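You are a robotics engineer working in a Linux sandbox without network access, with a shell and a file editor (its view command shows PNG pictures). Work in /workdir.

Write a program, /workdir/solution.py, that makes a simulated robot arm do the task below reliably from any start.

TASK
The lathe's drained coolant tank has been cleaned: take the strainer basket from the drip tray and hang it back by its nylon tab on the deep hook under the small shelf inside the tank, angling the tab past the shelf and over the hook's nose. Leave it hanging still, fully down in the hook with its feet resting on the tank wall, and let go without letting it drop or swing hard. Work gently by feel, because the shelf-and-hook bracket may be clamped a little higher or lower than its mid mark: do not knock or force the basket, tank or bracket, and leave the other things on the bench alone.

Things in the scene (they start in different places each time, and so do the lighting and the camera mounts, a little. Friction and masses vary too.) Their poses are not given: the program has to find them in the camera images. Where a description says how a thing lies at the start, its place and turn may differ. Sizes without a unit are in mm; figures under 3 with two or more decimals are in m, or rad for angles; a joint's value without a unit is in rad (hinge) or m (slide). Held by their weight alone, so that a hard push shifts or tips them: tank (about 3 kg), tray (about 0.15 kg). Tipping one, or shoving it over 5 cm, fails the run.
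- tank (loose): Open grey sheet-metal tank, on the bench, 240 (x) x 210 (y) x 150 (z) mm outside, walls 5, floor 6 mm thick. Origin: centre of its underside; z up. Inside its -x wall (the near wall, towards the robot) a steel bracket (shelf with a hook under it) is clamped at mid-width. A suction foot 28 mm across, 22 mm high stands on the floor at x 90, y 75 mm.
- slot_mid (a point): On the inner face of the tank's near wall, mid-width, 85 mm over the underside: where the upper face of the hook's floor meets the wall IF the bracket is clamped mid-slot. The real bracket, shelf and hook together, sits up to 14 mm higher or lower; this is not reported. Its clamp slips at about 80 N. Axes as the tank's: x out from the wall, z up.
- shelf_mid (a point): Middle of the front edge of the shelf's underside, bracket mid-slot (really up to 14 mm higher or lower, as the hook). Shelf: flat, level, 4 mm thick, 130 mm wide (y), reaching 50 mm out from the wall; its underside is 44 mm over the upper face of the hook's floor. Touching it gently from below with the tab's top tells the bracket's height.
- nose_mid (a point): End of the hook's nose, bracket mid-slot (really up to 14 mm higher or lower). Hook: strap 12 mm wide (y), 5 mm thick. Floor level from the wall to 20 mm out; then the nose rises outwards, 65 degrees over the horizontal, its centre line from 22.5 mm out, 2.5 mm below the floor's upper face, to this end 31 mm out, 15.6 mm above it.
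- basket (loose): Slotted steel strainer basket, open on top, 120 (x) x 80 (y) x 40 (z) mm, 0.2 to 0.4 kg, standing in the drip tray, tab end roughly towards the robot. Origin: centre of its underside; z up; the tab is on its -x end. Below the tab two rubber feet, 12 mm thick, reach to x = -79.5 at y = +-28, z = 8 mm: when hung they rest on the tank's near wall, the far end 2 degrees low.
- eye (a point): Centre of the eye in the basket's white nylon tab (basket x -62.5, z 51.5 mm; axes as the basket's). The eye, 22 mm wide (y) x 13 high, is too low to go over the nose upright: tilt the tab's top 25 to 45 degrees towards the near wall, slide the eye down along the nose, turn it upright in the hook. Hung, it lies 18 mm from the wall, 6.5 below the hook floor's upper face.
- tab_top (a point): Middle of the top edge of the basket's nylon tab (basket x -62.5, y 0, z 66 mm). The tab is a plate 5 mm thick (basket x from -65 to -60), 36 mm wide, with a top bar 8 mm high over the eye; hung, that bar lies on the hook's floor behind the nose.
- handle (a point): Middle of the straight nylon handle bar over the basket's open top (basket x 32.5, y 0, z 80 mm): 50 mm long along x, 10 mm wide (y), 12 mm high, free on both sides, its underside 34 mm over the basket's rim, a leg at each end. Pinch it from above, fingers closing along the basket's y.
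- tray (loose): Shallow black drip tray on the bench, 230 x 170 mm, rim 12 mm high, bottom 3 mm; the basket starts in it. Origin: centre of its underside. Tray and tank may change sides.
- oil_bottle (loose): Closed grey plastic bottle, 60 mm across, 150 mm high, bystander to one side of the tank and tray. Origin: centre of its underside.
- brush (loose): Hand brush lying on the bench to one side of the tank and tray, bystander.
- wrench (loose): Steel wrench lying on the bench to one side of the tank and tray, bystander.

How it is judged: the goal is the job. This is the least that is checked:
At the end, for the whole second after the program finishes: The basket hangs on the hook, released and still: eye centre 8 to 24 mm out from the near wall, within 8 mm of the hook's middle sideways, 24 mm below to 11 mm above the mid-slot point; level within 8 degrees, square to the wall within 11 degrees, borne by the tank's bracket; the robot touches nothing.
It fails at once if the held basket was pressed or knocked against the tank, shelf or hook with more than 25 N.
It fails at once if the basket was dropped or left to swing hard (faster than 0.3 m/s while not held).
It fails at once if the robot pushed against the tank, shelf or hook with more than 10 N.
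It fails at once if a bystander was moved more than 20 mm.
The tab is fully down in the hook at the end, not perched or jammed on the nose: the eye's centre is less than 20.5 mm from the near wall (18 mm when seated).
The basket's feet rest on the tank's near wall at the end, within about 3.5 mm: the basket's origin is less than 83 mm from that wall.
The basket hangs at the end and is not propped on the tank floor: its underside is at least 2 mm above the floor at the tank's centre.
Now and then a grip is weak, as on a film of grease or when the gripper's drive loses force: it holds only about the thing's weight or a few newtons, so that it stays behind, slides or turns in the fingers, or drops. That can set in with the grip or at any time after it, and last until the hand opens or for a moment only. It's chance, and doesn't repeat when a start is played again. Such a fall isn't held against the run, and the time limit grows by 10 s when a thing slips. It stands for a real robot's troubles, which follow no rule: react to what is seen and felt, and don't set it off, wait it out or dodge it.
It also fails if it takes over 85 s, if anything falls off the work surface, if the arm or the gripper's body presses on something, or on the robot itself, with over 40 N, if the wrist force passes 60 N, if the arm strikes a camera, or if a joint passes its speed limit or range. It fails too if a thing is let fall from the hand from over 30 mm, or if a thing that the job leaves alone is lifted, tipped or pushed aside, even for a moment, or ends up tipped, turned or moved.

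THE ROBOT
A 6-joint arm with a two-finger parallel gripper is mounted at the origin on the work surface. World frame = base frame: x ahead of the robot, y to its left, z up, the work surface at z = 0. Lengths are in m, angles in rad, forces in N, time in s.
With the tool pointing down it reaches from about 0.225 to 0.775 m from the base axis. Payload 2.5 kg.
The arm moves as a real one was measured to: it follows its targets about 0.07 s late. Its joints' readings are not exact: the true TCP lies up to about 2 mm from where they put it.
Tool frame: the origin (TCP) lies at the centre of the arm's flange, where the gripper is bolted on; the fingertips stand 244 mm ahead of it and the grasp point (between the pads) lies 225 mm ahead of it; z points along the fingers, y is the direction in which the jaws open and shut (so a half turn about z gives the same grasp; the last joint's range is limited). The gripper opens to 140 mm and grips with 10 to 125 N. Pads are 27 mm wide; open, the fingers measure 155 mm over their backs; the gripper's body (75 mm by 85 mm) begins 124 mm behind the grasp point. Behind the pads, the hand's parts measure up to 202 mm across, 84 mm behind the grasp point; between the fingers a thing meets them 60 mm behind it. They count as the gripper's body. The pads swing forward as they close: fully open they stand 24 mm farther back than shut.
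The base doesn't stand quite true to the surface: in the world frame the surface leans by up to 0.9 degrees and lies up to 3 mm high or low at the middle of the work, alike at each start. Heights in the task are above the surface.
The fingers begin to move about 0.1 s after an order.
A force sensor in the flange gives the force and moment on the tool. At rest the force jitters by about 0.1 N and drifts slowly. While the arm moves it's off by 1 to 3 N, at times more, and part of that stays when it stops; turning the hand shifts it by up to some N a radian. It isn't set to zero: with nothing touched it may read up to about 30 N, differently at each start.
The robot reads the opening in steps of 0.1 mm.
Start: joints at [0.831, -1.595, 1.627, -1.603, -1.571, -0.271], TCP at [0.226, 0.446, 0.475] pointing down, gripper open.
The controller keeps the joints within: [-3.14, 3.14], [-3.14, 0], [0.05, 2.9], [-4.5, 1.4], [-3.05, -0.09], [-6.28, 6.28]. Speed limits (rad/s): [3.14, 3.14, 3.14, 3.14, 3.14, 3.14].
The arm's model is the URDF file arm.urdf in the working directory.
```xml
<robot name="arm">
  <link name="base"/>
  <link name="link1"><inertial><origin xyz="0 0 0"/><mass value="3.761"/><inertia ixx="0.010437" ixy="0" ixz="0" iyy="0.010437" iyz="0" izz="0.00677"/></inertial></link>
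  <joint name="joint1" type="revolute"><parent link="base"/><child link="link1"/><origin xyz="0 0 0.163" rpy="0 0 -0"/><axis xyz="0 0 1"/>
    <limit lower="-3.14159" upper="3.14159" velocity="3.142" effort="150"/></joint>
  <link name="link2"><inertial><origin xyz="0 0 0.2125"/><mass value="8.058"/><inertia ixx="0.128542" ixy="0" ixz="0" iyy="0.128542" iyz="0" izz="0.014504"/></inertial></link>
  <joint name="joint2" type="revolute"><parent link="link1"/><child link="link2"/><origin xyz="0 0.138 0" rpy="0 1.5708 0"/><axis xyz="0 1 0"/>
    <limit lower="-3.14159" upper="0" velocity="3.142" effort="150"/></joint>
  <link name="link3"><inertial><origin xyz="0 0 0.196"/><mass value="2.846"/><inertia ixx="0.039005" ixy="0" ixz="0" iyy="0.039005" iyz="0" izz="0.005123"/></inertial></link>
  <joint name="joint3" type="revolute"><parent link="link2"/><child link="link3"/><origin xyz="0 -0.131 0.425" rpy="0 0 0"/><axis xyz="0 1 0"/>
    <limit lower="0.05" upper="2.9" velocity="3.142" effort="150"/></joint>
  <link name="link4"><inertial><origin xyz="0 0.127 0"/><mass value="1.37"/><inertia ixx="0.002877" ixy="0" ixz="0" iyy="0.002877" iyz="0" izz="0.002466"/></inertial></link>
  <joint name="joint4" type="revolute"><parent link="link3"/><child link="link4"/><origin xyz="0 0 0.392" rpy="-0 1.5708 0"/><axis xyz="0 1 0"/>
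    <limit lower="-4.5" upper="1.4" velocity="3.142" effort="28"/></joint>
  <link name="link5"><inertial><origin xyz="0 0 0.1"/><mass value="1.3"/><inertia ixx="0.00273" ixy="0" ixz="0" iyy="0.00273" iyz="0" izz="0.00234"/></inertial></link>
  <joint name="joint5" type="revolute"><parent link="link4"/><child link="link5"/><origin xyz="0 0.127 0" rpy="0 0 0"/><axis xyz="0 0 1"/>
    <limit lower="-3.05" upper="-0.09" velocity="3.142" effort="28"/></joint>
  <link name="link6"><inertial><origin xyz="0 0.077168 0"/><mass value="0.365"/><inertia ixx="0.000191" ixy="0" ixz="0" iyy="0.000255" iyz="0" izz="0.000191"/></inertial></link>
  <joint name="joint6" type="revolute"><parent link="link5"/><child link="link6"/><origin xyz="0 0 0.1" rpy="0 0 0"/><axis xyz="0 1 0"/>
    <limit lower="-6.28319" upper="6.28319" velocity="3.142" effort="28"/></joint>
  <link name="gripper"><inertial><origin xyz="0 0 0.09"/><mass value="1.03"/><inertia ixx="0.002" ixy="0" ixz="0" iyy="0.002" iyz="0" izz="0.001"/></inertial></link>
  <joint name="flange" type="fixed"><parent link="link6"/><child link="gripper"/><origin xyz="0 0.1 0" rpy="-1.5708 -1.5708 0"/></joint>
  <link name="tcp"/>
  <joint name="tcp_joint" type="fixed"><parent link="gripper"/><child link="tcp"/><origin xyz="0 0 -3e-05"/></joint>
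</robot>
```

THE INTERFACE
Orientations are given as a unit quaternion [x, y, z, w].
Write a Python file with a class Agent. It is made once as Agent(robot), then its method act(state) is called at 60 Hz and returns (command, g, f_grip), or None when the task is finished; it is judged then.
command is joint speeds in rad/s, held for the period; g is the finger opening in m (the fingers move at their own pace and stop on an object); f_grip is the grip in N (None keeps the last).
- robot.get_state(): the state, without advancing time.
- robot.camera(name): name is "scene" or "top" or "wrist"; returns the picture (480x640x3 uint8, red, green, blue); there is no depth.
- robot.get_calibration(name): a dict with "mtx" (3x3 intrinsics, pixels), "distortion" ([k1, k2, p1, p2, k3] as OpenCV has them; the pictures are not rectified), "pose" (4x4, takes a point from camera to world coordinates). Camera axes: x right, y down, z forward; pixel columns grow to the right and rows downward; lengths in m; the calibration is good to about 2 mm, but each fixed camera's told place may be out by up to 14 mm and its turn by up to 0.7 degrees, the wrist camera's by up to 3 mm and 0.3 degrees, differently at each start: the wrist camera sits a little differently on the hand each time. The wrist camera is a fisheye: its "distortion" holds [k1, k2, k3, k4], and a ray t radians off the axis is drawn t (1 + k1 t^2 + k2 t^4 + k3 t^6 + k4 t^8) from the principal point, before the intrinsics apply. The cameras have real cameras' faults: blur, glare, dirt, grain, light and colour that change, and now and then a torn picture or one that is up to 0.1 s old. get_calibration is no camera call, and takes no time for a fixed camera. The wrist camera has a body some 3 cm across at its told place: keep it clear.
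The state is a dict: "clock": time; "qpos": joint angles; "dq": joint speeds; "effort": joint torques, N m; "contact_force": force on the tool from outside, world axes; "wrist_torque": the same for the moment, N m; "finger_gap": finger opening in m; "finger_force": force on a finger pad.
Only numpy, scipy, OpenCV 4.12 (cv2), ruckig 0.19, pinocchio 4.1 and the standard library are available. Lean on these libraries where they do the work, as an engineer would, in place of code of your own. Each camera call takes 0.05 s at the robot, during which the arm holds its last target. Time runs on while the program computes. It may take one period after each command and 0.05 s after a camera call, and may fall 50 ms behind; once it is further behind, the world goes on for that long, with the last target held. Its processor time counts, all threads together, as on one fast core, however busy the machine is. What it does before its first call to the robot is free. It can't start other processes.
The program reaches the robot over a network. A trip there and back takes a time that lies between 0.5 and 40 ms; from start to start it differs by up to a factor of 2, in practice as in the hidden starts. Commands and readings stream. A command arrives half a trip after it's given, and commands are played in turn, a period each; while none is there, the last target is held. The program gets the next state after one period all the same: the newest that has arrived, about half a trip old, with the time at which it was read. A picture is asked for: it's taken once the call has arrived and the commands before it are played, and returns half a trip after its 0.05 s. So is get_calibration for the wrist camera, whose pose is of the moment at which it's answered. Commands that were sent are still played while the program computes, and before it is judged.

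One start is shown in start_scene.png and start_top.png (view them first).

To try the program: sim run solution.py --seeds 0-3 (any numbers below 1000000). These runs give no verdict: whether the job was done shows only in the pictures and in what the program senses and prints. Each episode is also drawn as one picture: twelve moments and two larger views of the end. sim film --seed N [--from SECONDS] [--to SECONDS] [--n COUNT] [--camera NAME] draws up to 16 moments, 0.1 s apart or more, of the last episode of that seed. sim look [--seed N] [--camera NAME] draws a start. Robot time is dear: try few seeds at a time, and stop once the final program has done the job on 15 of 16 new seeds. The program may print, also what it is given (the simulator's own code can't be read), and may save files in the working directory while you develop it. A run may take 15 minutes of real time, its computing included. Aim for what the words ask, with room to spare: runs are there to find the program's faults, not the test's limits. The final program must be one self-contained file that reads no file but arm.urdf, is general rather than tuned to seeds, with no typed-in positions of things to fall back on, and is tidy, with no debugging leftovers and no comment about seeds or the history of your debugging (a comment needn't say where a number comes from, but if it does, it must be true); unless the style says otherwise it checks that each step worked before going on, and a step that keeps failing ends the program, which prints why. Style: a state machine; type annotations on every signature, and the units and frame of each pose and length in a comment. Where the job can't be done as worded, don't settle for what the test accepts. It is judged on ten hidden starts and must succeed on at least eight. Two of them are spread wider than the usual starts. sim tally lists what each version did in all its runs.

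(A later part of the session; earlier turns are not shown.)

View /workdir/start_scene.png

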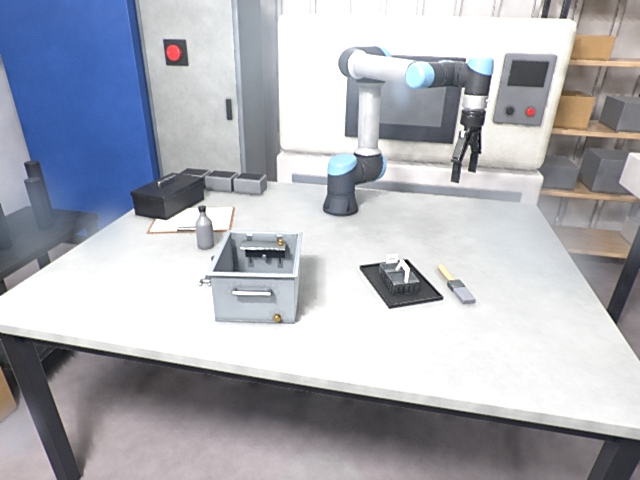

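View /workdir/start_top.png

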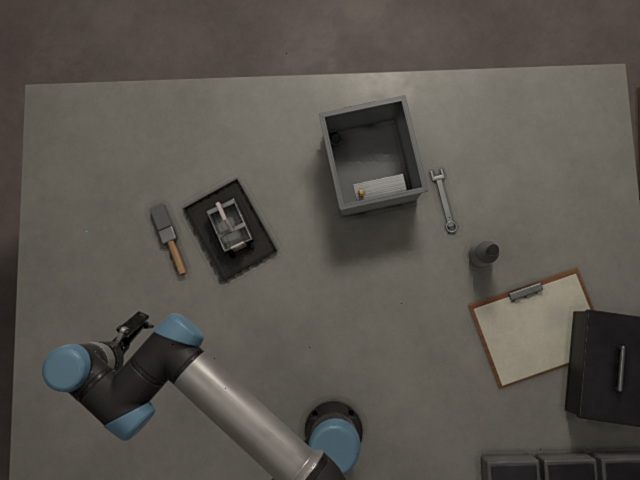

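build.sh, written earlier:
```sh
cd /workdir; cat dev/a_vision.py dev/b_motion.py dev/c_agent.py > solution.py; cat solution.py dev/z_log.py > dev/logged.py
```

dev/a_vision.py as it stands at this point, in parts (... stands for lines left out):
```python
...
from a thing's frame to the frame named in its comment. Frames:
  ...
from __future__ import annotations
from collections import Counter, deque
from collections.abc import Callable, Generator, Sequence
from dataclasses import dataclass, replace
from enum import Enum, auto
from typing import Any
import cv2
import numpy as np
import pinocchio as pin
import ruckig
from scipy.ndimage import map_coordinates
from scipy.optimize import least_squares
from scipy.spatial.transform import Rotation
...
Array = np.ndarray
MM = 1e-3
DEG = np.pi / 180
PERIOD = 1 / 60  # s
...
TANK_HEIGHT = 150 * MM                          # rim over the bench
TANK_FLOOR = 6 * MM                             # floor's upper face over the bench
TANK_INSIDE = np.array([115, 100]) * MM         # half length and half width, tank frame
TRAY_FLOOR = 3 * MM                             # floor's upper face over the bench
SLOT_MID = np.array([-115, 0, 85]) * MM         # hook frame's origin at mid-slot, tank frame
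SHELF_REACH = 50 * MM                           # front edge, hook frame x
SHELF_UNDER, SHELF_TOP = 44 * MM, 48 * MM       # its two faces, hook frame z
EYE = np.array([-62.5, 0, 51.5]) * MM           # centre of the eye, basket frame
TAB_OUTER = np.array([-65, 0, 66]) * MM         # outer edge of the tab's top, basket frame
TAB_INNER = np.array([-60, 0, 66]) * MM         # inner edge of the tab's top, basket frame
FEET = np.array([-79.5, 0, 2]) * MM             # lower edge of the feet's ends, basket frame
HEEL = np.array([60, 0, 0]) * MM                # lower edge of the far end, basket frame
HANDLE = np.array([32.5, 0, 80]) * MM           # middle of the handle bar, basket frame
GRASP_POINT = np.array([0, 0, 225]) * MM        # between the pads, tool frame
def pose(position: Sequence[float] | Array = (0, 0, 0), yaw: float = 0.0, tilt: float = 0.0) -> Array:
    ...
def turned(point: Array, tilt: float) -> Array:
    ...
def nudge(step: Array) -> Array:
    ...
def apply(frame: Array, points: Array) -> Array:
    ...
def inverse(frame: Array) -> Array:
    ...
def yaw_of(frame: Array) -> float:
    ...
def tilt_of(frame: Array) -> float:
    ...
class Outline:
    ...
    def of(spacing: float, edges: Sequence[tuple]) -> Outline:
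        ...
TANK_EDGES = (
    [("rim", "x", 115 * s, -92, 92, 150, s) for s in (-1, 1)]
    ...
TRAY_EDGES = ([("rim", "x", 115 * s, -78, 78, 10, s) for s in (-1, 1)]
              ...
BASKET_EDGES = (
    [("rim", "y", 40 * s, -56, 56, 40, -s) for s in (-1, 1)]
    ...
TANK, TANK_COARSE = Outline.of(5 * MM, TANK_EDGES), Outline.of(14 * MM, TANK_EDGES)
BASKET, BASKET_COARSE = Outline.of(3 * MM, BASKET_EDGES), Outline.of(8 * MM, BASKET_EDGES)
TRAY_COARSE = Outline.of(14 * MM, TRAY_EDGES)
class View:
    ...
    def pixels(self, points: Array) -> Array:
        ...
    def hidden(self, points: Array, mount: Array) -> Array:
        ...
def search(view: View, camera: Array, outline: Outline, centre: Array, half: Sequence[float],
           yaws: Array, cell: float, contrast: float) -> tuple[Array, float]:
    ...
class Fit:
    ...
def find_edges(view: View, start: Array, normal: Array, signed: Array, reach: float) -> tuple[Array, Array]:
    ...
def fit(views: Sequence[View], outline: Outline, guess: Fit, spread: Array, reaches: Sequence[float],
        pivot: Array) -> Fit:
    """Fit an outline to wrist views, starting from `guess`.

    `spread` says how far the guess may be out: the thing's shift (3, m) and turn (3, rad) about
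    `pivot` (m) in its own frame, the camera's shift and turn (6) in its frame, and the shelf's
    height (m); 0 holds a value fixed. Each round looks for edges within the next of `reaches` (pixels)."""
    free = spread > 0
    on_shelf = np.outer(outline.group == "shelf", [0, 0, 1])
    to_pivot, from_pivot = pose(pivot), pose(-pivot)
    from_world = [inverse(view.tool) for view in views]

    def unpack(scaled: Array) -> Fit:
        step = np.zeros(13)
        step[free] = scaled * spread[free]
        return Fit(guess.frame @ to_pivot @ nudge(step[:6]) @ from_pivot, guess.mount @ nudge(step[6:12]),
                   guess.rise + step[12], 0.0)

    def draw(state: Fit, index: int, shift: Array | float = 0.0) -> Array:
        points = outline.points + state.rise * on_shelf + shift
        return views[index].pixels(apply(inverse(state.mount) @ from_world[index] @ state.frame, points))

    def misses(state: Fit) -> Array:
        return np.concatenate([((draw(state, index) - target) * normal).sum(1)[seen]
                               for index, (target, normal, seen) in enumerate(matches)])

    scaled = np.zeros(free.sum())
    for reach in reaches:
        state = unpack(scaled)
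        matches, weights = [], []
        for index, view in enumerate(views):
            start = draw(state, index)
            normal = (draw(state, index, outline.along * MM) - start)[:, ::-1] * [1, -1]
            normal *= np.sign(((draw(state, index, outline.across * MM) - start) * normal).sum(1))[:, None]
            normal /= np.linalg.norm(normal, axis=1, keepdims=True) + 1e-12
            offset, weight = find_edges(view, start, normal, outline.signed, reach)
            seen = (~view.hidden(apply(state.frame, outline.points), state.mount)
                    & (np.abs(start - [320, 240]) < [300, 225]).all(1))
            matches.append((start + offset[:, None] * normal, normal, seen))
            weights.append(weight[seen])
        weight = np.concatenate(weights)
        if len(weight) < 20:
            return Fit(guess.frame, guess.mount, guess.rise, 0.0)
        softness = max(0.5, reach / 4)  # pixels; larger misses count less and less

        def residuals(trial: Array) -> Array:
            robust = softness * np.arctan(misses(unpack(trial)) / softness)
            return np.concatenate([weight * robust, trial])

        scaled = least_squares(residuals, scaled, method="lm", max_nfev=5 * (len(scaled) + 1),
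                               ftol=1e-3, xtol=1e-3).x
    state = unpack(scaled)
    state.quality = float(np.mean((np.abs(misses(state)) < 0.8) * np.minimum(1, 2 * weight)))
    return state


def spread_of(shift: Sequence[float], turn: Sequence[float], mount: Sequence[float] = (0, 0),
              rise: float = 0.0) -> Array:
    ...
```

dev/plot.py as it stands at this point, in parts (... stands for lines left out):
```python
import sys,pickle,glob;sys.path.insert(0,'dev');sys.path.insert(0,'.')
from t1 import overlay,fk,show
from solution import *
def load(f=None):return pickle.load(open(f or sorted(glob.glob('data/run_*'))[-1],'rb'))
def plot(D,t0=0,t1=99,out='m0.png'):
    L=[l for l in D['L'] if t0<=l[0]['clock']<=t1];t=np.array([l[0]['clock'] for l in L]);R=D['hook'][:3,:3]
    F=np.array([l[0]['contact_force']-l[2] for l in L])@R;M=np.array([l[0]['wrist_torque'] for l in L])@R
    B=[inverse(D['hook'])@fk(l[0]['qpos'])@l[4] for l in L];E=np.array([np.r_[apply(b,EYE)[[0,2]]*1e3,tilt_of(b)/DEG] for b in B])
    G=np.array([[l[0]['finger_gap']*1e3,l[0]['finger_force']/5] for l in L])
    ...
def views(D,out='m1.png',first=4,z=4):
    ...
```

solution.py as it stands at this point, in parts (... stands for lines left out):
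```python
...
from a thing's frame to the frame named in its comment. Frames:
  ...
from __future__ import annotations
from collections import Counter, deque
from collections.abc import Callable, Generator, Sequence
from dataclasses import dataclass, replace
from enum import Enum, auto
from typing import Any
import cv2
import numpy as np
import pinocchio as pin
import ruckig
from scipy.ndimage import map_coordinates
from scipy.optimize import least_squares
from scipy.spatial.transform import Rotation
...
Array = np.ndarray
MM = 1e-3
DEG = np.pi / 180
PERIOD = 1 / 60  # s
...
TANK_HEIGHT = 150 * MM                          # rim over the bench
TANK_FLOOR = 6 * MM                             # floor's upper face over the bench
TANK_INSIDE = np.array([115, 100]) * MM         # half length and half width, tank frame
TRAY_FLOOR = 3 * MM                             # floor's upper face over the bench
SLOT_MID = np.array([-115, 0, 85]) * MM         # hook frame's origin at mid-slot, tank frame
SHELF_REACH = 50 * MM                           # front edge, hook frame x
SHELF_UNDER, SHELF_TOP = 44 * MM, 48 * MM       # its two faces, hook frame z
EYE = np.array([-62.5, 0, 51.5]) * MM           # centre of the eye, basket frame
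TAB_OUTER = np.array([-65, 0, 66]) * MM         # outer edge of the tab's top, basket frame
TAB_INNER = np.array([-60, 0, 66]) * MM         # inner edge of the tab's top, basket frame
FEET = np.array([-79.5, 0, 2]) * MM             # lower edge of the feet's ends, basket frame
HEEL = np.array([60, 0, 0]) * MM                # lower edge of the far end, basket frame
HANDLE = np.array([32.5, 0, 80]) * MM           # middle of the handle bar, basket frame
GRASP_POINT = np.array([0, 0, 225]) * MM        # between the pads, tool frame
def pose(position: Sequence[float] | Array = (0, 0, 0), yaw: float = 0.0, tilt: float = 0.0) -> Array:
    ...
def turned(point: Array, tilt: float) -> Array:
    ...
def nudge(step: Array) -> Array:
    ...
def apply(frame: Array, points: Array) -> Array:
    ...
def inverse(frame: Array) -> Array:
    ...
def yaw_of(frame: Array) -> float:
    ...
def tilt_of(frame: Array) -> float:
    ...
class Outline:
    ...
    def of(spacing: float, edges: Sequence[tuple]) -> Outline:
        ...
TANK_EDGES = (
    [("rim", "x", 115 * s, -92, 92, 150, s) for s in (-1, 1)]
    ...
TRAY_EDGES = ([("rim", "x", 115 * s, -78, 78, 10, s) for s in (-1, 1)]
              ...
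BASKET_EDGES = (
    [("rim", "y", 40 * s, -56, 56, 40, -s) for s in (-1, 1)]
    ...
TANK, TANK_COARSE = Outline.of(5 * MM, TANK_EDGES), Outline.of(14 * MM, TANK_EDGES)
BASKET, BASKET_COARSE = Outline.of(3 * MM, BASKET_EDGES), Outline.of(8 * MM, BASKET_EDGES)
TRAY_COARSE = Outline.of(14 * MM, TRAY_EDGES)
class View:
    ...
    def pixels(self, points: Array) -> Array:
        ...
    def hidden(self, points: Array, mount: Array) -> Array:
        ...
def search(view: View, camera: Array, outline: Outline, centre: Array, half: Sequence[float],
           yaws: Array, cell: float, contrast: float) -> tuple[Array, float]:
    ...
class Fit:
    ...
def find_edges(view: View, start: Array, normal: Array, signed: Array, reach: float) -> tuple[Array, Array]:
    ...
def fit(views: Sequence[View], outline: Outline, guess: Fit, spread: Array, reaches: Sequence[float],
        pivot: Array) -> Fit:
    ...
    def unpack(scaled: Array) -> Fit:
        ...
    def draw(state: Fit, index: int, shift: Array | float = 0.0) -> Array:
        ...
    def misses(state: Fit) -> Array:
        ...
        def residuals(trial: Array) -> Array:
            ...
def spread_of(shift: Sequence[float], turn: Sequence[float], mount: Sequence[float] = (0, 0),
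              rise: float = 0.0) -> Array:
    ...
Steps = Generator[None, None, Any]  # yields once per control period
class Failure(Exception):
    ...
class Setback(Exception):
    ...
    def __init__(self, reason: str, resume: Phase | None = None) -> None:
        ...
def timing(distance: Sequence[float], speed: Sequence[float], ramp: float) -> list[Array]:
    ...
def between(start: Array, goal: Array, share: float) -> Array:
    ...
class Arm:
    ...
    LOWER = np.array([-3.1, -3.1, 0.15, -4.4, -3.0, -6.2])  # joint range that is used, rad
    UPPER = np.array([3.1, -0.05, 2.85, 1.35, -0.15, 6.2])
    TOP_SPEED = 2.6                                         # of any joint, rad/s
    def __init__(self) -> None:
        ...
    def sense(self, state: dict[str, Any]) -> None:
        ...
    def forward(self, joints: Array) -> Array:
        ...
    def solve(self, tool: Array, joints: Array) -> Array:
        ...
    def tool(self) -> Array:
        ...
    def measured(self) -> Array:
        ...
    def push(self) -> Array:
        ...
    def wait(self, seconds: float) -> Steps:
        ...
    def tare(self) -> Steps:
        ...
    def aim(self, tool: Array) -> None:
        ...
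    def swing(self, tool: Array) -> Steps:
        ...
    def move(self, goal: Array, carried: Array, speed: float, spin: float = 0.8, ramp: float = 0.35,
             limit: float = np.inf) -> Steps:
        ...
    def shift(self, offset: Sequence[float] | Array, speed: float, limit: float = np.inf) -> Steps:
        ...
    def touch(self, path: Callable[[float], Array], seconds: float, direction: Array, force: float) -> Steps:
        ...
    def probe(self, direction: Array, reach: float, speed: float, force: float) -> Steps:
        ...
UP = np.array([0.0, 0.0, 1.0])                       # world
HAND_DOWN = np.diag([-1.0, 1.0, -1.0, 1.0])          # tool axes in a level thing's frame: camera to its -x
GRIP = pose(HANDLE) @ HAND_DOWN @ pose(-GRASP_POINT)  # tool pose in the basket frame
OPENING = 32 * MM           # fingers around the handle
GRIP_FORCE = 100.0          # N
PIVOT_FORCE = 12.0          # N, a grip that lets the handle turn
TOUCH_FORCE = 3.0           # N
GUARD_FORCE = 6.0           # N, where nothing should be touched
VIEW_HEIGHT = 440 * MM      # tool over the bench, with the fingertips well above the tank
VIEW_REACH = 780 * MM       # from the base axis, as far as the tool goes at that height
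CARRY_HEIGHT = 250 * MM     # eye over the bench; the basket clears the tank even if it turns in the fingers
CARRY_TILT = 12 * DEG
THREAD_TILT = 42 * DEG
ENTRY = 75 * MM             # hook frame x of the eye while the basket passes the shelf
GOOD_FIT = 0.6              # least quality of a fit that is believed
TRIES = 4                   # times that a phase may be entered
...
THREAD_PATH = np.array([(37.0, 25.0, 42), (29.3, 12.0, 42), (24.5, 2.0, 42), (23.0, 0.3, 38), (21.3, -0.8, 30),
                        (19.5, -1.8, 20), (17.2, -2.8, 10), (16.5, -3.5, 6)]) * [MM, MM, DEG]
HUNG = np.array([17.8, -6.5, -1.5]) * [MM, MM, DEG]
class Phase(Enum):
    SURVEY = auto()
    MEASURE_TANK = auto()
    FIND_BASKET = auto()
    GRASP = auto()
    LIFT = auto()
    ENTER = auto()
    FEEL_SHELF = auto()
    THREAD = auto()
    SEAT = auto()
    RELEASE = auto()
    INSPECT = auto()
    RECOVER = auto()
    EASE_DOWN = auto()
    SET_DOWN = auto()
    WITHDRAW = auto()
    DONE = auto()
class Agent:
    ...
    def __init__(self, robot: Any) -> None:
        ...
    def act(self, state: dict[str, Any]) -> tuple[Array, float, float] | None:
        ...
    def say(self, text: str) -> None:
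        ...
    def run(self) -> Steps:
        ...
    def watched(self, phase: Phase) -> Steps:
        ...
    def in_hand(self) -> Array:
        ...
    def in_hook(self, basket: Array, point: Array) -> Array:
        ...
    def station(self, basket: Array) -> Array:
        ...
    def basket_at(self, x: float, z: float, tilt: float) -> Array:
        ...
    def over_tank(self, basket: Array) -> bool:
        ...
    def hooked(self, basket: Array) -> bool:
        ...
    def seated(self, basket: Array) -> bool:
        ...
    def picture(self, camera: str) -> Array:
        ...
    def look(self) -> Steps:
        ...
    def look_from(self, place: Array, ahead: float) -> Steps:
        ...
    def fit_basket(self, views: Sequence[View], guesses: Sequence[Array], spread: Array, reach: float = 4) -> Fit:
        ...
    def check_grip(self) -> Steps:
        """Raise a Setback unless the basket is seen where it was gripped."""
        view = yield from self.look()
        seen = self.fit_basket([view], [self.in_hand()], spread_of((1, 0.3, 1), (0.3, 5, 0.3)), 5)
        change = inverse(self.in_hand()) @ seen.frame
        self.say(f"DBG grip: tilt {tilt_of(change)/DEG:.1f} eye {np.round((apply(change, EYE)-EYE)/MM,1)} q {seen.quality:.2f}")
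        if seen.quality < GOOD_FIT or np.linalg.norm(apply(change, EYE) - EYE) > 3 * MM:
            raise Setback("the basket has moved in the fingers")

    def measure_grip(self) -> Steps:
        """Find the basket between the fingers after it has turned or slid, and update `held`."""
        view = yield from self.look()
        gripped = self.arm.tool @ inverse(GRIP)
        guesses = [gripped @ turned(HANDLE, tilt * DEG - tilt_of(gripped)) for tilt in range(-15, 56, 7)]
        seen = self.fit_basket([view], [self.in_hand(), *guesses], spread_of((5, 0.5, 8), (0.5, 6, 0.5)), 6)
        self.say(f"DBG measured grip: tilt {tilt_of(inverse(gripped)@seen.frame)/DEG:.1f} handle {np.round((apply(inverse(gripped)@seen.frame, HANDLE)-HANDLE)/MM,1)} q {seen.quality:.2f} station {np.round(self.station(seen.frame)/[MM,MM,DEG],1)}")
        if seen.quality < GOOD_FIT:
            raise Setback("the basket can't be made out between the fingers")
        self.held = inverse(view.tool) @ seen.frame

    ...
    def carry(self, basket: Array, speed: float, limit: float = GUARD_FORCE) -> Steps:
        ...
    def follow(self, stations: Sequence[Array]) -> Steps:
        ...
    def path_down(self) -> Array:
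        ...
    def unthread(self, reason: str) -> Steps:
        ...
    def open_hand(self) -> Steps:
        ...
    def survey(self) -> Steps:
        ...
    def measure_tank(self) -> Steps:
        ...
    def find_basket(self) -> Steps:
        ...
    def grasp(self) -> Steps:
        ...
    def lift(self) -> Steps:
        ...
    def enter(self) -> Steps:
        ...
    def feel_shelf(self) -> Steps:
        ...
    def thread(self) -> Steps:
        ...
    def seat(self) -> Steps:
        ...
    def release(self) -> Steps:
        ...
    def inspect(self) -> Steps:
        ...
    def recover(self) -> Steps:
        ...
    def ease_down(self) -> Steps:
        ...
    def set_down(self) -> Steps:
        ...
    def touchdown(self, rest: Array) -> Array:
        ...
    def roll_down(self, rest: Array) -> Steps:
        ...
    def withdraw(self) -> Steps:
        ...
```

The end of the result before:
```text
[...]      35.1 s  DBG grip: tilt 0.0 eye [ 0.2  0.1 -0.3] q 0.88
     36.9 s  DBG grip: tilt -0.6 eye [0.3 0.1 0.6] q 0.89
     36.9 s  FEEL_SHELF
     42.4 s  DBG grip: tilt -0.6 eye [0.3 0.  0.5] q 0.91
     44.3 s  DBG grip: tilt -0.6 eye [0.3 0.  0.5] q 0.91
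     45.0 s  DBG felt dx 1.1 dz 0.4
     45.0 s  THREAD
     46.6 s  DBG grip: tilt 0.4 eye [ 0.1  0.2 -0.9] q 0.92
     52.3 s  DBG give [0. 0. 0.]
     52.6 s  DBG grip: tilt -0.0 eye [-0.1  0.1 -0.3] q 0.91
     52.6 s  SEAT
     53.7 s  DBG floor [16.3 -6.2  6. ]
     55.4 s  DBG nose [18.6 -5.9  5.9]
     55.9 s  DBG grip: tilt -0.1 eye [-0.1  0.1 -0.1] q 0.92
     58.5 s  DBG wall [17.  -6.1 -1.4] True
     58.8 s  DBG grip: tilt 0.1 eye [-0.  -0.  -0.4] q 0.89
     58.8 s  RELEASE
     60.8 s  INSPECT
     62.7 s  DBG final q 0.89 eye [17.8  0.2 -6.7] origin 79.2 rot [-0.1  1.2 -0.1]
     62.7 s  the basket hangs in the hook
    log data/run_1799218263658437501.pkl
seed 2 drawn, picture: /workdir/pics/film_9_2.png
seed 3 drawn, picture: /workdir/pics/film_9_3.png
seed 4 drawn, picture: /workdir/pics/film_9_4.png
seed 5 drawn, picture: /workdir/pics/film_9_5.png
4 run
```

```bash
cd /workdir; python - <<'E'
import sys;sys.path.insert(0,'dev')
from plot import *
for f,ws in(('656847569',[(10.8,12),(18,18.9)]),('658437501',[(10.8,11.9),(18.8,20.2)])):
    D=load(f'data/run_1799218263{f}.pkl')
    for a,b in ws:
        print([(round(l[0]['clock'],2),round(l[0]['finger_gap']*1e3,1),round(l[0]['finger_force'],1)) for l in D['L'][::3] if a<l[0]['clock']<b])
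D=load('data/run_1799218263656847569.pkl');plot(D,17,46);views(D,first=10)
E
```

View /workdir/m0.png

View /workdir/m1.png

```text
[(10.82, 27.4, 0.0), (10.88, 25.0, 0.0), (10.93, 22.6, 0.0), (10.97, 20.1, 0.0), (11.03, 17.6, 0.0), (11.07, 15.1, 0.0), (11.12, 12.7, 0.0), (11.18, 10.2, 0.4), (11.22, 8.7, 29.8), (11.28, 7.4, 59.7), (11.32, 6.0, 89.2), (11.38, 5.6, 98.0), (11.43, 5.6, 98.0), (11.47, 8.7, 29.5), (11.53, 9.3, 14.6), (11.57, 9.4, 13.2), (11.62, 9.4, 13.0), (11.68, 9.4, 12.9), (11.83, 9.4, 12.9), (11.88, 9.4, 12.9), (11.93, 19.3, 0.0), (11.98, 30.7, 0.0)]
[(18.05, 20.1, 0.0), (18.1, 17.6, 0.0), (18.15, 15.1, 0.0), (18.2, 12.7, 0.0), (18.25, 10.2, 0.1), (18.3, 8.7, 29.9), (18.35, 7.4, 59.9), (18.4, 6.0, 89.6), (18.45, 5.6, 98.0), (18.5, 5.6, 98.0), (18.55, 5.6, 98.0), (18.6, 5.6, 98.0), (18.65, 5.6, 98.0), (18.7, 5.6, 98.0), (18.75, 5.6, 98.0)]
[(10.82, 25.8, 0.0), (10.87, 23.3, 0.0), (10.92, 20.9, 0.0), (10.97, 18.4, 0.0), (11.02, 16.0, 0.0), (11.07, 13.5, 0.0), (11.12, 11.0, 0.0), (11.17, 9.1, 20.2), (11.22, 7.8, 50.8), (11.27, 6.5, 81.0), (11.32, 5.8, 98.0), (11.37, 5.8, 98.2), (11.42, 8.3, 42.4), (11.47, 9.3, 16.3), (11.52, 9.4, 14.4), (11.57, 9.4, 14.1), (11.62, 9.4, 14.0), (11.78, 9.4, 14.0), (11.82, 9.4, 14.0), (11.88, 15.3, 0.0)]
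[(18.96, 5.7, 98.1), (19.01, 5.7, 97.9), (19.06, 5.7, 97.7), (19.11, 5.7, 97.7), (19.16, 5.7, 97.7), (19.21, 5.7, 97.7), (19.26, 5.7, 97.7), (19.31, 5.7, 97.7), (19.36, 5.7, 97.7), (19.41, 5.7, 97.7), (19.46, 5.7, 97.7), (19.51, 5.7, 97.7), (19.56, 5.7, 97.7), (19.61, 5.7, 93.3), (19.66, 5.2, 93.8), (19.71, 5.2, 93.9), (19.87, 5.2, 93.9), (19.92, 5.2, 93.9), (19.97, 5.2, 93.9), (20.02, 5.2, 93.9), (20.07, 5.2, 93.9), (20.12, 5.2, 93.9)]
```

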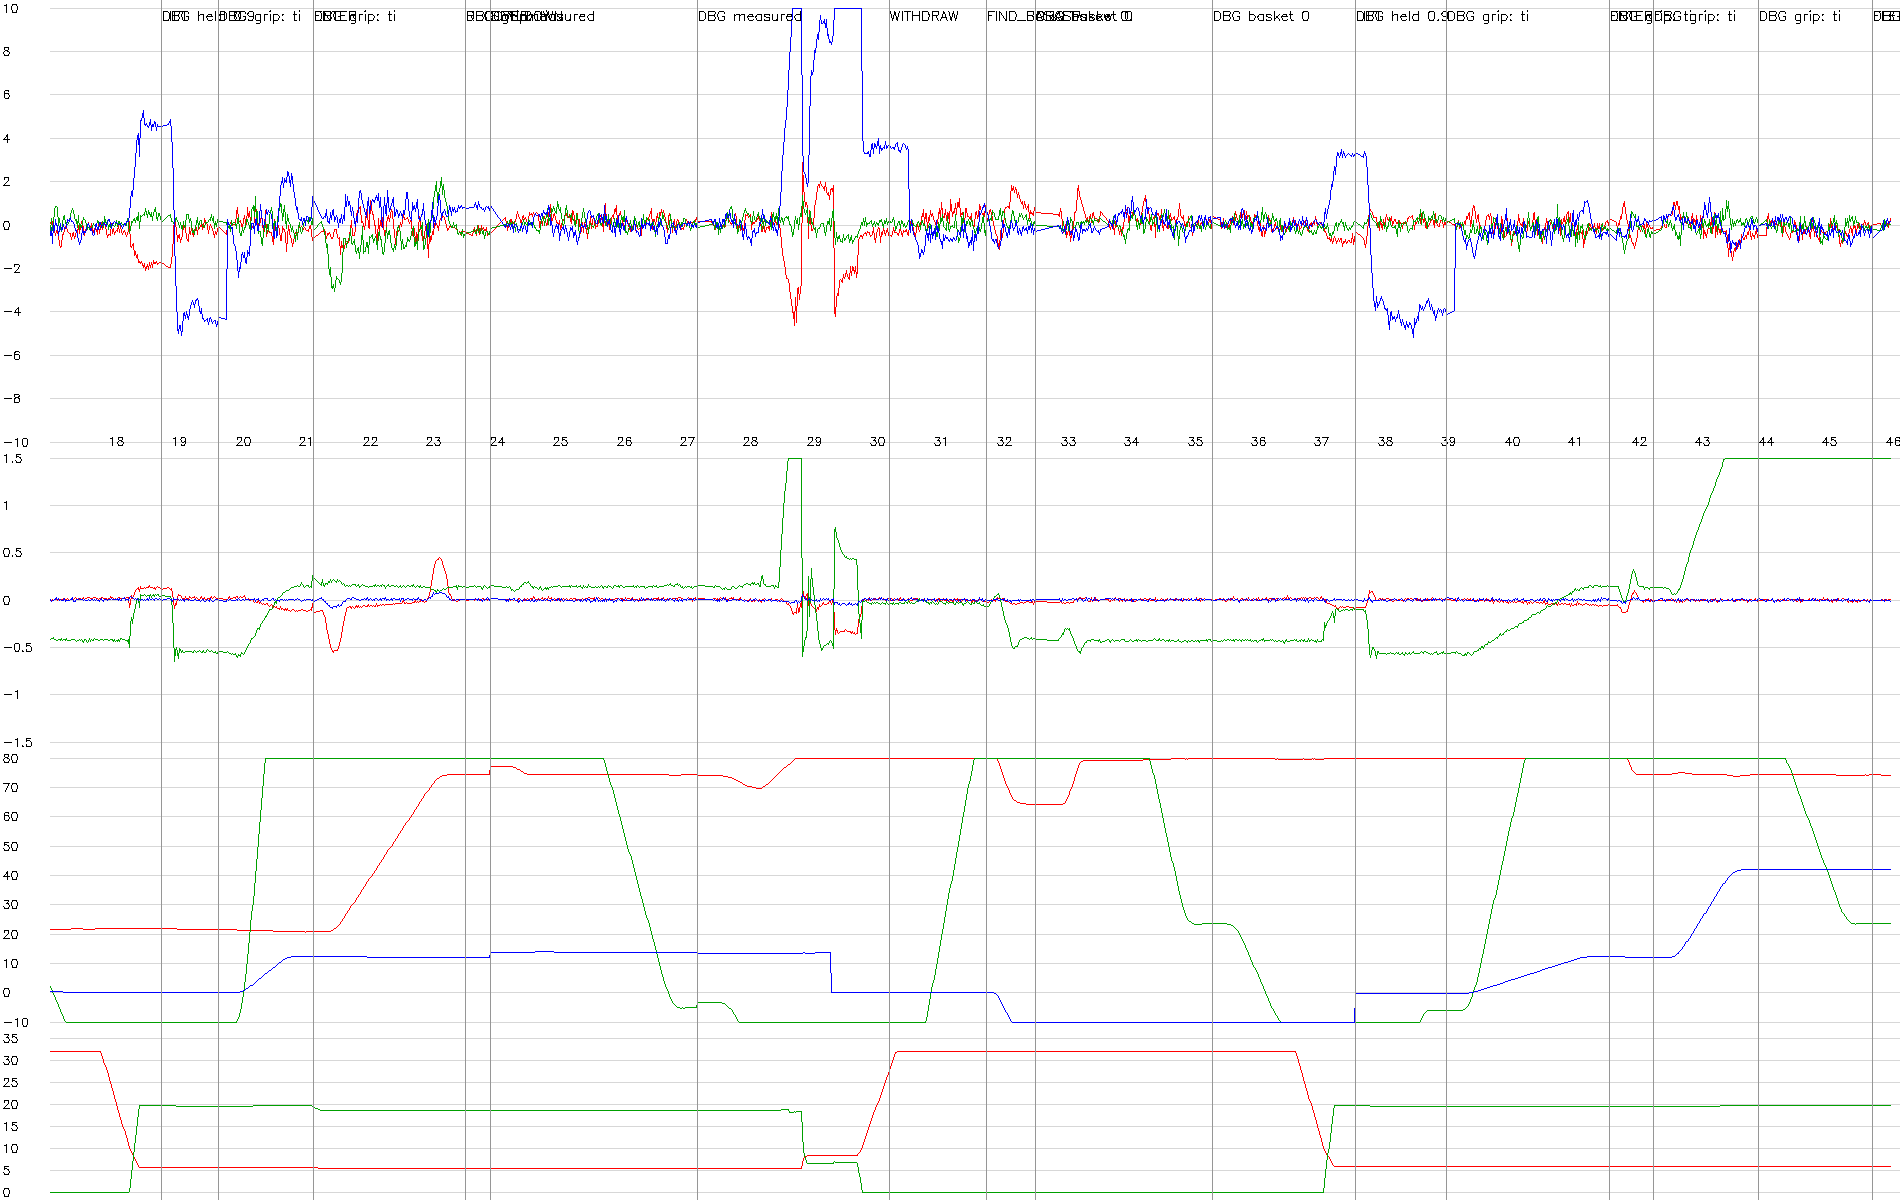

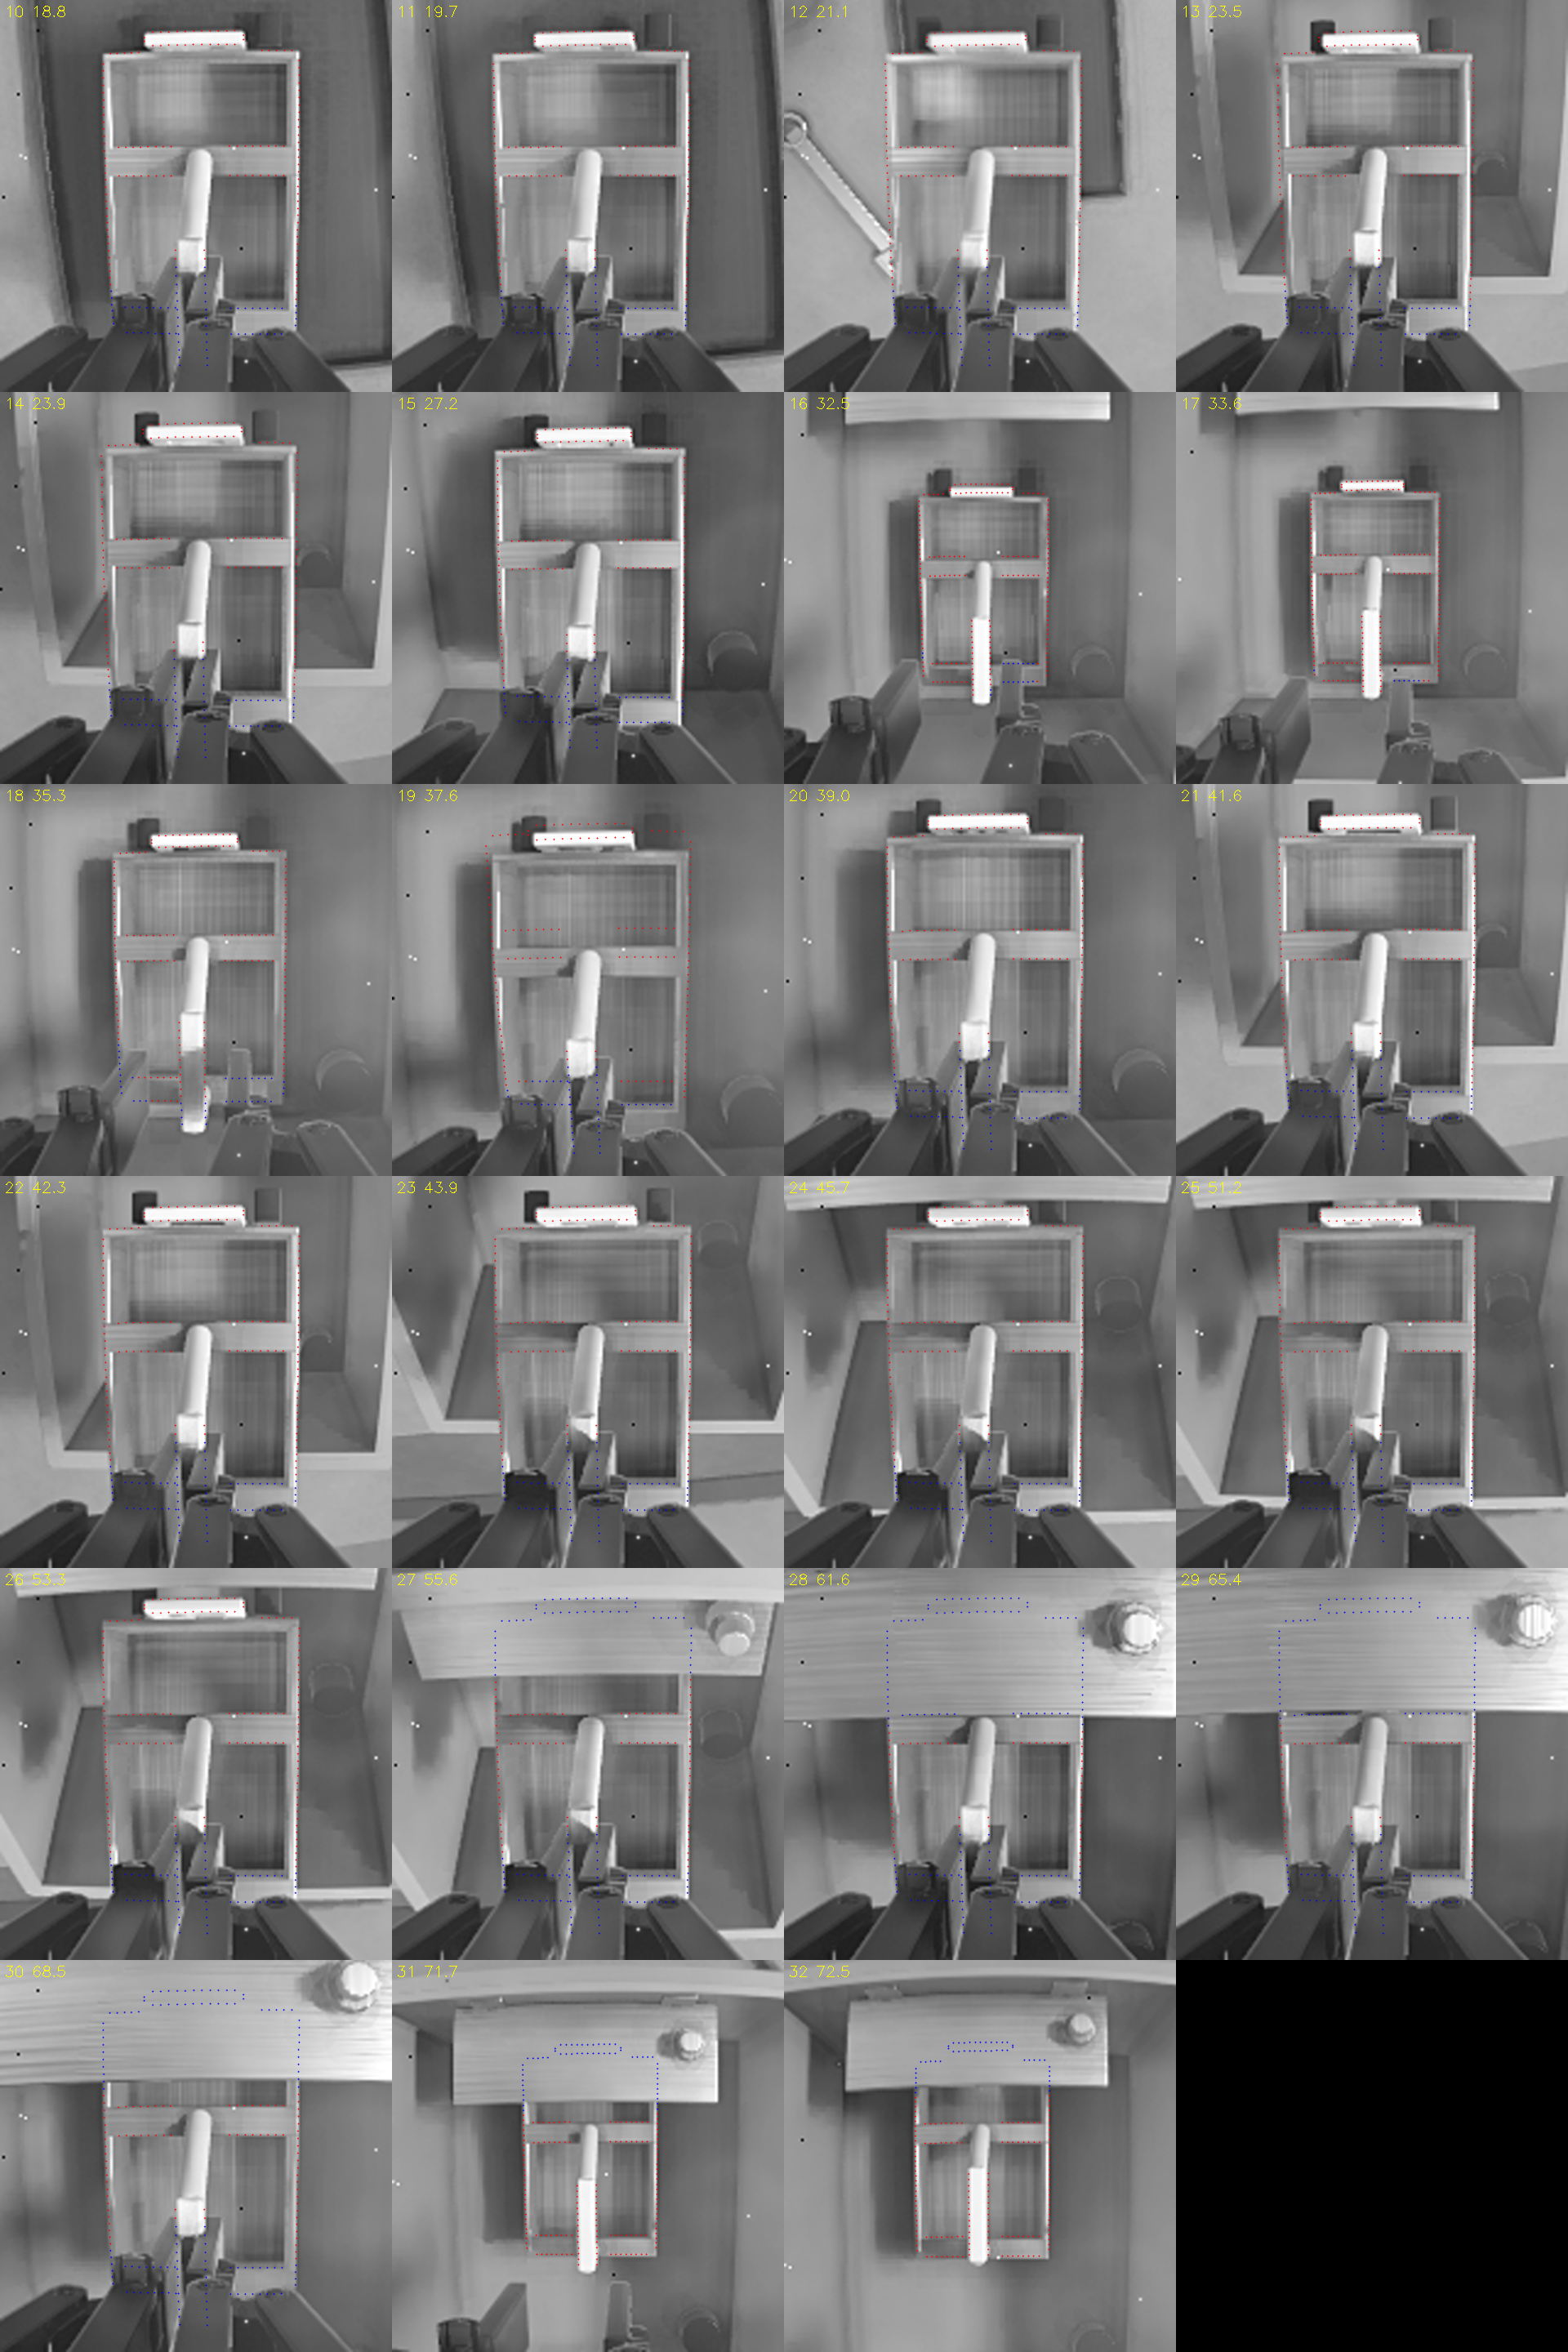

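```bash
cd /workdir; python - <<'E'
s=open('dev/a_vision.py').read()
s=s.replace('''    state.quality = float(np.mean((np.abs(misses(state)) < 0.8) * np.minimum(1, 2 * weight)))
''','''    on_edge = (np.abs(misses(state)) < 0.8) * np.minimum(1, 2 * weight)
    lengthwise = np.concatenate([outline.along[seen, 0] > 0.5 for _, _, seen in matches])
    shares = [on_edge[family].sum() / max(family.sum(), 8) for family in (lengthwise, ~lengthwise)]
    state.quality = float(np.sqrt(np.prod(shares)))
''')
open('dev/a_vision.py','w').write(s)
E
sh dev/build.sh; cat > dev/t2.py <<'E'
import sys;sys.path.insert(0,'dev')
from plot import *
np.set_printoptions(precision=2,suppress=True,linewidth=200)
A=Agent.__new__(Agent)
for f in sorted(glob.glob('data/run_*'))[int(sys.argv[1]):]:
    D=load(f);print(f)
    ts=[t for t,x in D['T'] if 'grip: tilt' in x and 'measured' not in x]
    for v in D['V']:
        if not any(abs(v['t']-t)<.01 for t in ts):continue
        w=View(v['grey'],v['lens'],v['tool'],v['gap'],v['hook']);A.mount=v['mount'];row=f"{v['t']:5.1f}"
        for d in (0,2,-3,6,-10,16,-20):
            g=v['tool']@v['held']@turned(HANDLE,d*DEG)
            s=A.fit_basket([w],[g],spread_of((1,.3,1),(.3,5,.3)),5);c=inverse(g)@s.frame
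            e=np.linalg.norm(apply(c,EYE)-EYE)/MM
            row+=f' | {d}: q{s.quality:.2f} e{e:4.1f}'+('!' if (d==0)==(s.quality<.55 or e>4) and d!=2 else ' ')
        print(row)
E
python dev/t2.py 1
```

```text
data/run_1799218263656047069.pkl
 12.4 | 0: q0.99 e 0.5  | 2: q1.00 e 3.0  | -3: q0.99 e 5.5  | 6: q1.00 e 9.8  | -10: q0.99 e17.4  | 16: q0.48 e 1.8  | -20: q0.99 e34.3 
 13.9 | 0: q0.99 e 0.2  | 2: q0.99 e 3.2  | -3: q0.99 e 5.3  | 6: q0.99 e 9.9  | -10: q0.99 e17.2  | 16: q0.35 e 6.2  | -20: q0.41 e 8.7 
 15.5 | 0: q0.99 e 0.3  | 2: q0.99 e 3.1  | -3: q0.99 e 5.4  | 6: q0.99 e 9.9  | -10: q0.99 e17.3  | 16: q0.40 e 4.0  | -20: q0.36 e 8.9 
 17.2 | 0: q0.91 e 0.6  | 2: q0.91 e 3.6  | -3: q0.90 e 4.9  | 6: q0.90 e10.3  | -10: q0.89 e16.7  | 16: q0.47 e 5.4  | -20: q0.35 e 8.3 
 19.0 | 0: q0.82 e 0.7  | 2: q0.81 e 3.1  | -3: q0.82 e 5.4  | 6: q0.80 e 9.8  | -10: q0.84 e17.1  | 16: q0.48 e 5.0  | -20: q0.42 e 9.1 
 24.7 | 0: q0.86 e 0.8  | 2: q0.85 e 3.4  | -3: q0.86 e 5.1  | 6: q0.84 e10.1  | -10: q0.86 e16.8  | 16: q0.49 e 5.1  | -20: q0.43 e 9.5 
 26.7 | 0: q0.86 e 0.8  | 2: q0.86 e 3.5  | -3: q0.86 e 5.1  | 6: q0.86 e10.2  | -10: q0.88 e16.8  | 16: q0.50 e 5.1  | -20: q0.38 e 8.7 
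 29.1 | 0: q0.83 e 1.4  | 2: q0.83 e 2.0  | -3: q0.83 e 6.3  | 6: q0.81 e 8.6  | -10: q0.81 e17.8  | 16: q0.49 e 2.7  | -20: q0.33 e 6.9 
 35.0 | 0: q0.81 e 0.8  | 2: q0.81 e 2.4  | -3: q0.85 e 5.6  | 6: q0.81 e 8.8  | -10: q0.88 e16.7  | 16: q0.36 e 2.2  | -20: q0.24 e 9.9 
 38.6 | 0: q0.86 e 0.8  | 2: q0.86 e 2.4  | -3: q0.86 e 5.6  | 6: q0.83 e 8.9  | -10: q0.86 e16.8  | 16: q0.32 e 2.1  | -20: q0.21 e 9.3 
 41.4 | 0: q0.94 e 0.9  | 2: q0.94 e 2.4  | -3: q0.94 e 5.8  | 6: q0.94 e 8.9  | -10: q0.94 e17.2  | 16: q0.93 e25.3  | -20: q0.47 e 1.9 
data/run_1799218263656098839.pkl
 19.9 | 0: q0.94 e 1.1  | 2: q0.94 e 2.4  | -3: q0.94 e 6.2  | 6: q0.94 e 9.2  | -10: q0.94 e18.1  | 16: q0.45 e 0.9  | -20: q0.94 e34.9 
 21.5 | 0: q0.76 e 1.8  | 2: q0.76 e 1.6  | -3: q0.76 e 6.7  | 6: q0.76 e 8.1  | -10: q0.75 e18.3  | 16: q0.41 e 0.9  | -20: q0.28 e 7.2 
 23.4 | 0: q0.83 e 1.2  | 2: q0.83 e 2.2  | -3: q0.83 e 6.2  | 6: q0.83 e 8.8  | -10: q0.83 e17.9  | 16: q0.39 e 4.6  | -20: q0.21 e12.6 
 25.1 | 0: q0.93 e 0.2  | 2: q0.93 e 3.2  | -3: q0.93 e 5.2  | 6: q0.93 e10.0  | -10: q0.93 e17.1  | 16: q0.34 e 4.7  | -20: q0.29 e10.6 
 26.9 | 0: q0.90 e 0.4  | 2: q0.90 e 3.0  | -3: q0.90 e 5.4  | 6: q0.90 e 9.7  | -10: q0.90 e17.0  | 16: q0.33 e 7.3  | -20: q0.36 e10.9 
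 32.4 | 0: q0.91 e 0.3  | 2: q0.91 e 3.2  | -3: q0.91 e 5.2  | 6: q0.90 e 9.9  | -10: q0.91 e16.9  | 16: q0.34 e 5.0  | -20: q0.31 e11.4 
 34.7 | 0: q0.91 e 0.3  | 2: q0.91 e 3.2  | -3: q0.91 e 5.2  | 6: q0.91 e 9.9  | -10: q0.91 e16.9  | 16: q0.33 e 5.2  | -20: q0.30 e11.3 
 37.1 | 0: q0.98 e 1.3  | 2: q0.98 e 2.1  | -3: q0.98 e 6.2  | 6: q0.99 e 8.7  | -10: q0.98 e17.6  | 16: q0.50 e20.3  | -20: q0.40 e10.8 
 43.0 | 0: q0.61 e 0.5  | 2: q0.61 e 3.7  | -3: q0.61 e 4.3  | 6: q0.61 e10.1  | -10: q0.46 e 0.7  | 16: q0.42 e 1.0  | -20: q0.00 e 4.3 
 46.7 | 0: q0.62 e 0.5  | 2: q0.62 e 3.7  | -3: q0.62 e 4.3  | 6: q0.63 e10.2  | -10: q0.62 e15.5  | 16: q0.41 e 0.9  | -20: q0.16 e 1.4 
 49.6 | 0: q0.75 e 0.2  | 2: q0.75 e 3.1  | -3: q0.75 e 5.1  | 6: q0.74 e 9.7  | -10: q0.75 e16.5  | 16: q0.40 e 0.6  | -20: q0.48 e 5.4 
data/run_1799218263656847569.pkl
 19.7 | 0: q0.97 e 0.5  | 2: q0.96 e 2.9  | -3: q0.97 e 5.6  | 6: q0.96 e 9.7  | -10: q0.96 e17.4  | 16: q0.35 e 0.6  | -20: q0.35 e 5.7 
 21.1 | 0: q0.80 e 2.2  | 2: q0.80 e 1.3  | -3: q0.80 e 7.3  | 6: q0.80 e 8.0  | -10: q0.79 e19.2  | 16: q0.37 e 8.1  | -20: q0.30 e 7.1 
 23.5 | 0: q0.60 e 3.8  | 2: q0.60 e 1.0  | -3: q0.60 e 8.6  | 6: q0.59 e 6.3  | -10: q0.56 e16.6  | 16: q0.47 e 2.8  | -20: q0.57 e31.3 
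 39.0 | 0: q0.91 e 0.6  | 2: q0.91 e 2.8  | -3: q0.90 e 5.6  | 6: q0.91 e 9.6  | -10: q0.90 e17.4  | 16: q0.31 e 1.2  | -20: q0.35 e 4.9 
 41.6 | 0: q0.85 e 2.2  | 2: q0.85 e 1.4  | -3: q0.86 e 7.2  | 6: q0.85 e 7.9  | -10: q0.86 e18.8  | 16: q0.38 e 1.3  | -20: q0.34 e 6.0 
 42.3 | 0: q0.86 e 2.2  | 2: q0.86 e 1.3  | -3: q0.86 e 7.2  | 6: q0.87 e 7.9  | -10: q0.88 e18.8  | 16: q0.38 e 1.3  | -20: q0.33 e 7.8 
 43.9 | 0: q0.70 e 1.1  | 2: q0.70 e 4.3  | -3: q0.71 e 4.1  | 6: q0.69 e11.0  | -10: q0.69 e15.7  | 16: q0.40 e 4.8  | -20: q0.36 e 4.2 
 45.7 | 0: q0.76 e 1.1  | 2: q0.76 e 4.3  | -3: q0.77 e 4.2  | 6: q0.76 e11.0  | -10: q0.76 e15.9  | 16: q0.32 e 5.2  | -20: q0.33 e11.9 
 51.2 | 0: q0.72 e 1.2  | 2: q0.72 e 4.4  | -3: q0.72 e 4.1  | 6: q0.72 e11.0  | -10: q0.72 e15.8  | 16: q0.36 e 5.0  | -20: q0.30 e12.0 
 53.3 | 0: q0.74 e 1.0  | 2: q0.74 e 4.2  | -3: q0.74 e 4.3  | 6: q0.72 e10.9  | -10: q0.74 e16.0  | 16: q0.37 e 5.1  | -20: q0.37 e11.6 
 55.6 | 0: q0.66 e 0.7  | 2: q0.65 e 3.7  | -3: q0.66 e 4.2  | 6: q0.65 e10.0  | -10: q0.28 e 7.3  | 16: q0.58 e12.1  | -20: q0.34 e 1.6 
 61.6 | 0: q0.80 e 0.3  | 2: q0.82 e 2.9  | -3: q0.80 e 5.0  | 6: q0.76 e 8.9  | -10: q0.50 e 1.5  | 16: q0.31 e 1.3  | -20: q0.00 e 5.7 
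 65.4 | 0: q0.87 e 0.3  | 2: q0.87 e 3.6  | -3: q0.86 e 4.6  | 6: q0.88 e 9.6  | -10: q0.85 e15.4  | 16: q0.29 e 1.2  | -20: q0.00 e 5.1 
 68.5 | 0: q0.92 e 0.8  | 2: q0.93 e 2.5  | -3: q0.91 e 5.5  | 6: q0.93 e 8.9  | -10: q0.90 e16.6  | 16: q0.63 e15.3  | -20: q0.60 e15.6 
data/run_1799218263658437501.pkl
 19.7 | 0: q0.87 e 8.6! | 2: q0.87 e 5.3  | -3: q0.87 e13.6  | 6: q0.85 e 2.3! | -10: q0.88 e25.3  | 16: q0.47 e 4.4  | -20: q0.18 e 8.4 
 30.2 | 0: q0.99 e 0.6  | 2: q0.98 e 2.8  | -3: q0.99 e 5.7  | 6: q0.98 e 9.6  | -10: q0.99 e17.6  | 16: q0.38 e 3.8  | -20: q0.99 e34.5 
 31.7 | 0: q0.88 e 0.8  | 2: q0.88 e 2.6  | -3: q0.88 e 5.9  | 6: q0.89 e 9.3  | -10: q0.87 e17.7  | 16: q0.28 e 3.9  | -20: q0.86 e34.4 
 33.5 | 0: q0.93 e 0.8  | 2: q0.92 e 2.6  | -3: q0.94 e 5.8  | 6: q0.92 e 9.4  | -10: q0.94 e17.7  | 16: q0.37 e 3.9  | -20: q0.32 e 7.8 
 35.1 | 0: q0.88 e 0.4  | 2: q0.88 e 3.0  | -3: q0.88 e 5.4  | 6: q0.88 e 9.8  | -10: q0.88 e17.1  | 16: q0.43 e 4.9  | -20: q0.88 e33.8 
 36.9 | 0: q0.88 e 0.7  | 2: q0.88 e 3.9  | -3: q0.88 e 4.6  | 6: q0.88 e10.7  | -10: q0.89 e16.4  | 16: q0.43 e 5.1  | -20: q0.36 e17.5 
 42.4 | 0: q0.90 e 0.6  | 2: q0.90 e 3.8  | -3: q0.90 e 4.7  | 6: q0.91 e10.6  | -10: q0.90 e16.5  | 16: q0.45 e 5.0  | -20: q0.27 e17.1 
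 44.3 | 0: q0.91 e 0.6  | 2: q0.91 e 3.8  | -3: q0.91 e 4.7  | 6: q0.91 e10.6  | -10: q0.91 e16.5  | 16: q0.45 e 5.0  | -20: q0.91 e33.3 
 46.6 | 0: q0.91 e 0.9  | 2: q0.91 e 2.4  | -3: q0.91 e 5.8  | 6: q0.91 e 9.0  | -10: q0.91 e17.3  | 16: q0.48 e 5.0  | -20: q0.35 e11.8 
 52.6 | 0: q0.88 e 0.3  | 2: q0.88 e 3.0  | -3: q0.88 e 5.1  | 6: q0.88 e 9.4  | -10: q0.88 e16.3  | 16: q0.57 e15.9  | -20: q0.55 e16.2 
 55.9 | 0: q0.88 e 0.2  | 2: q0.88 e 3.2  | -3: q0.88 e 4.9  | 6: q0.88 e 9.6  | -10: q0.88 e16.2  | 16: q0.54 e16.1  | -20: q0.59 e16.3 
 58.8 | 0: q0.86 e 0.4  | 2: q0.86 e 2.9  | -3: q0.86 e 5.3  | 6: q0.87 e 9.4  | -10: q0.86 e16.6  | 16: q0.55 e16.3  | -20: q0.44 e16.1
```

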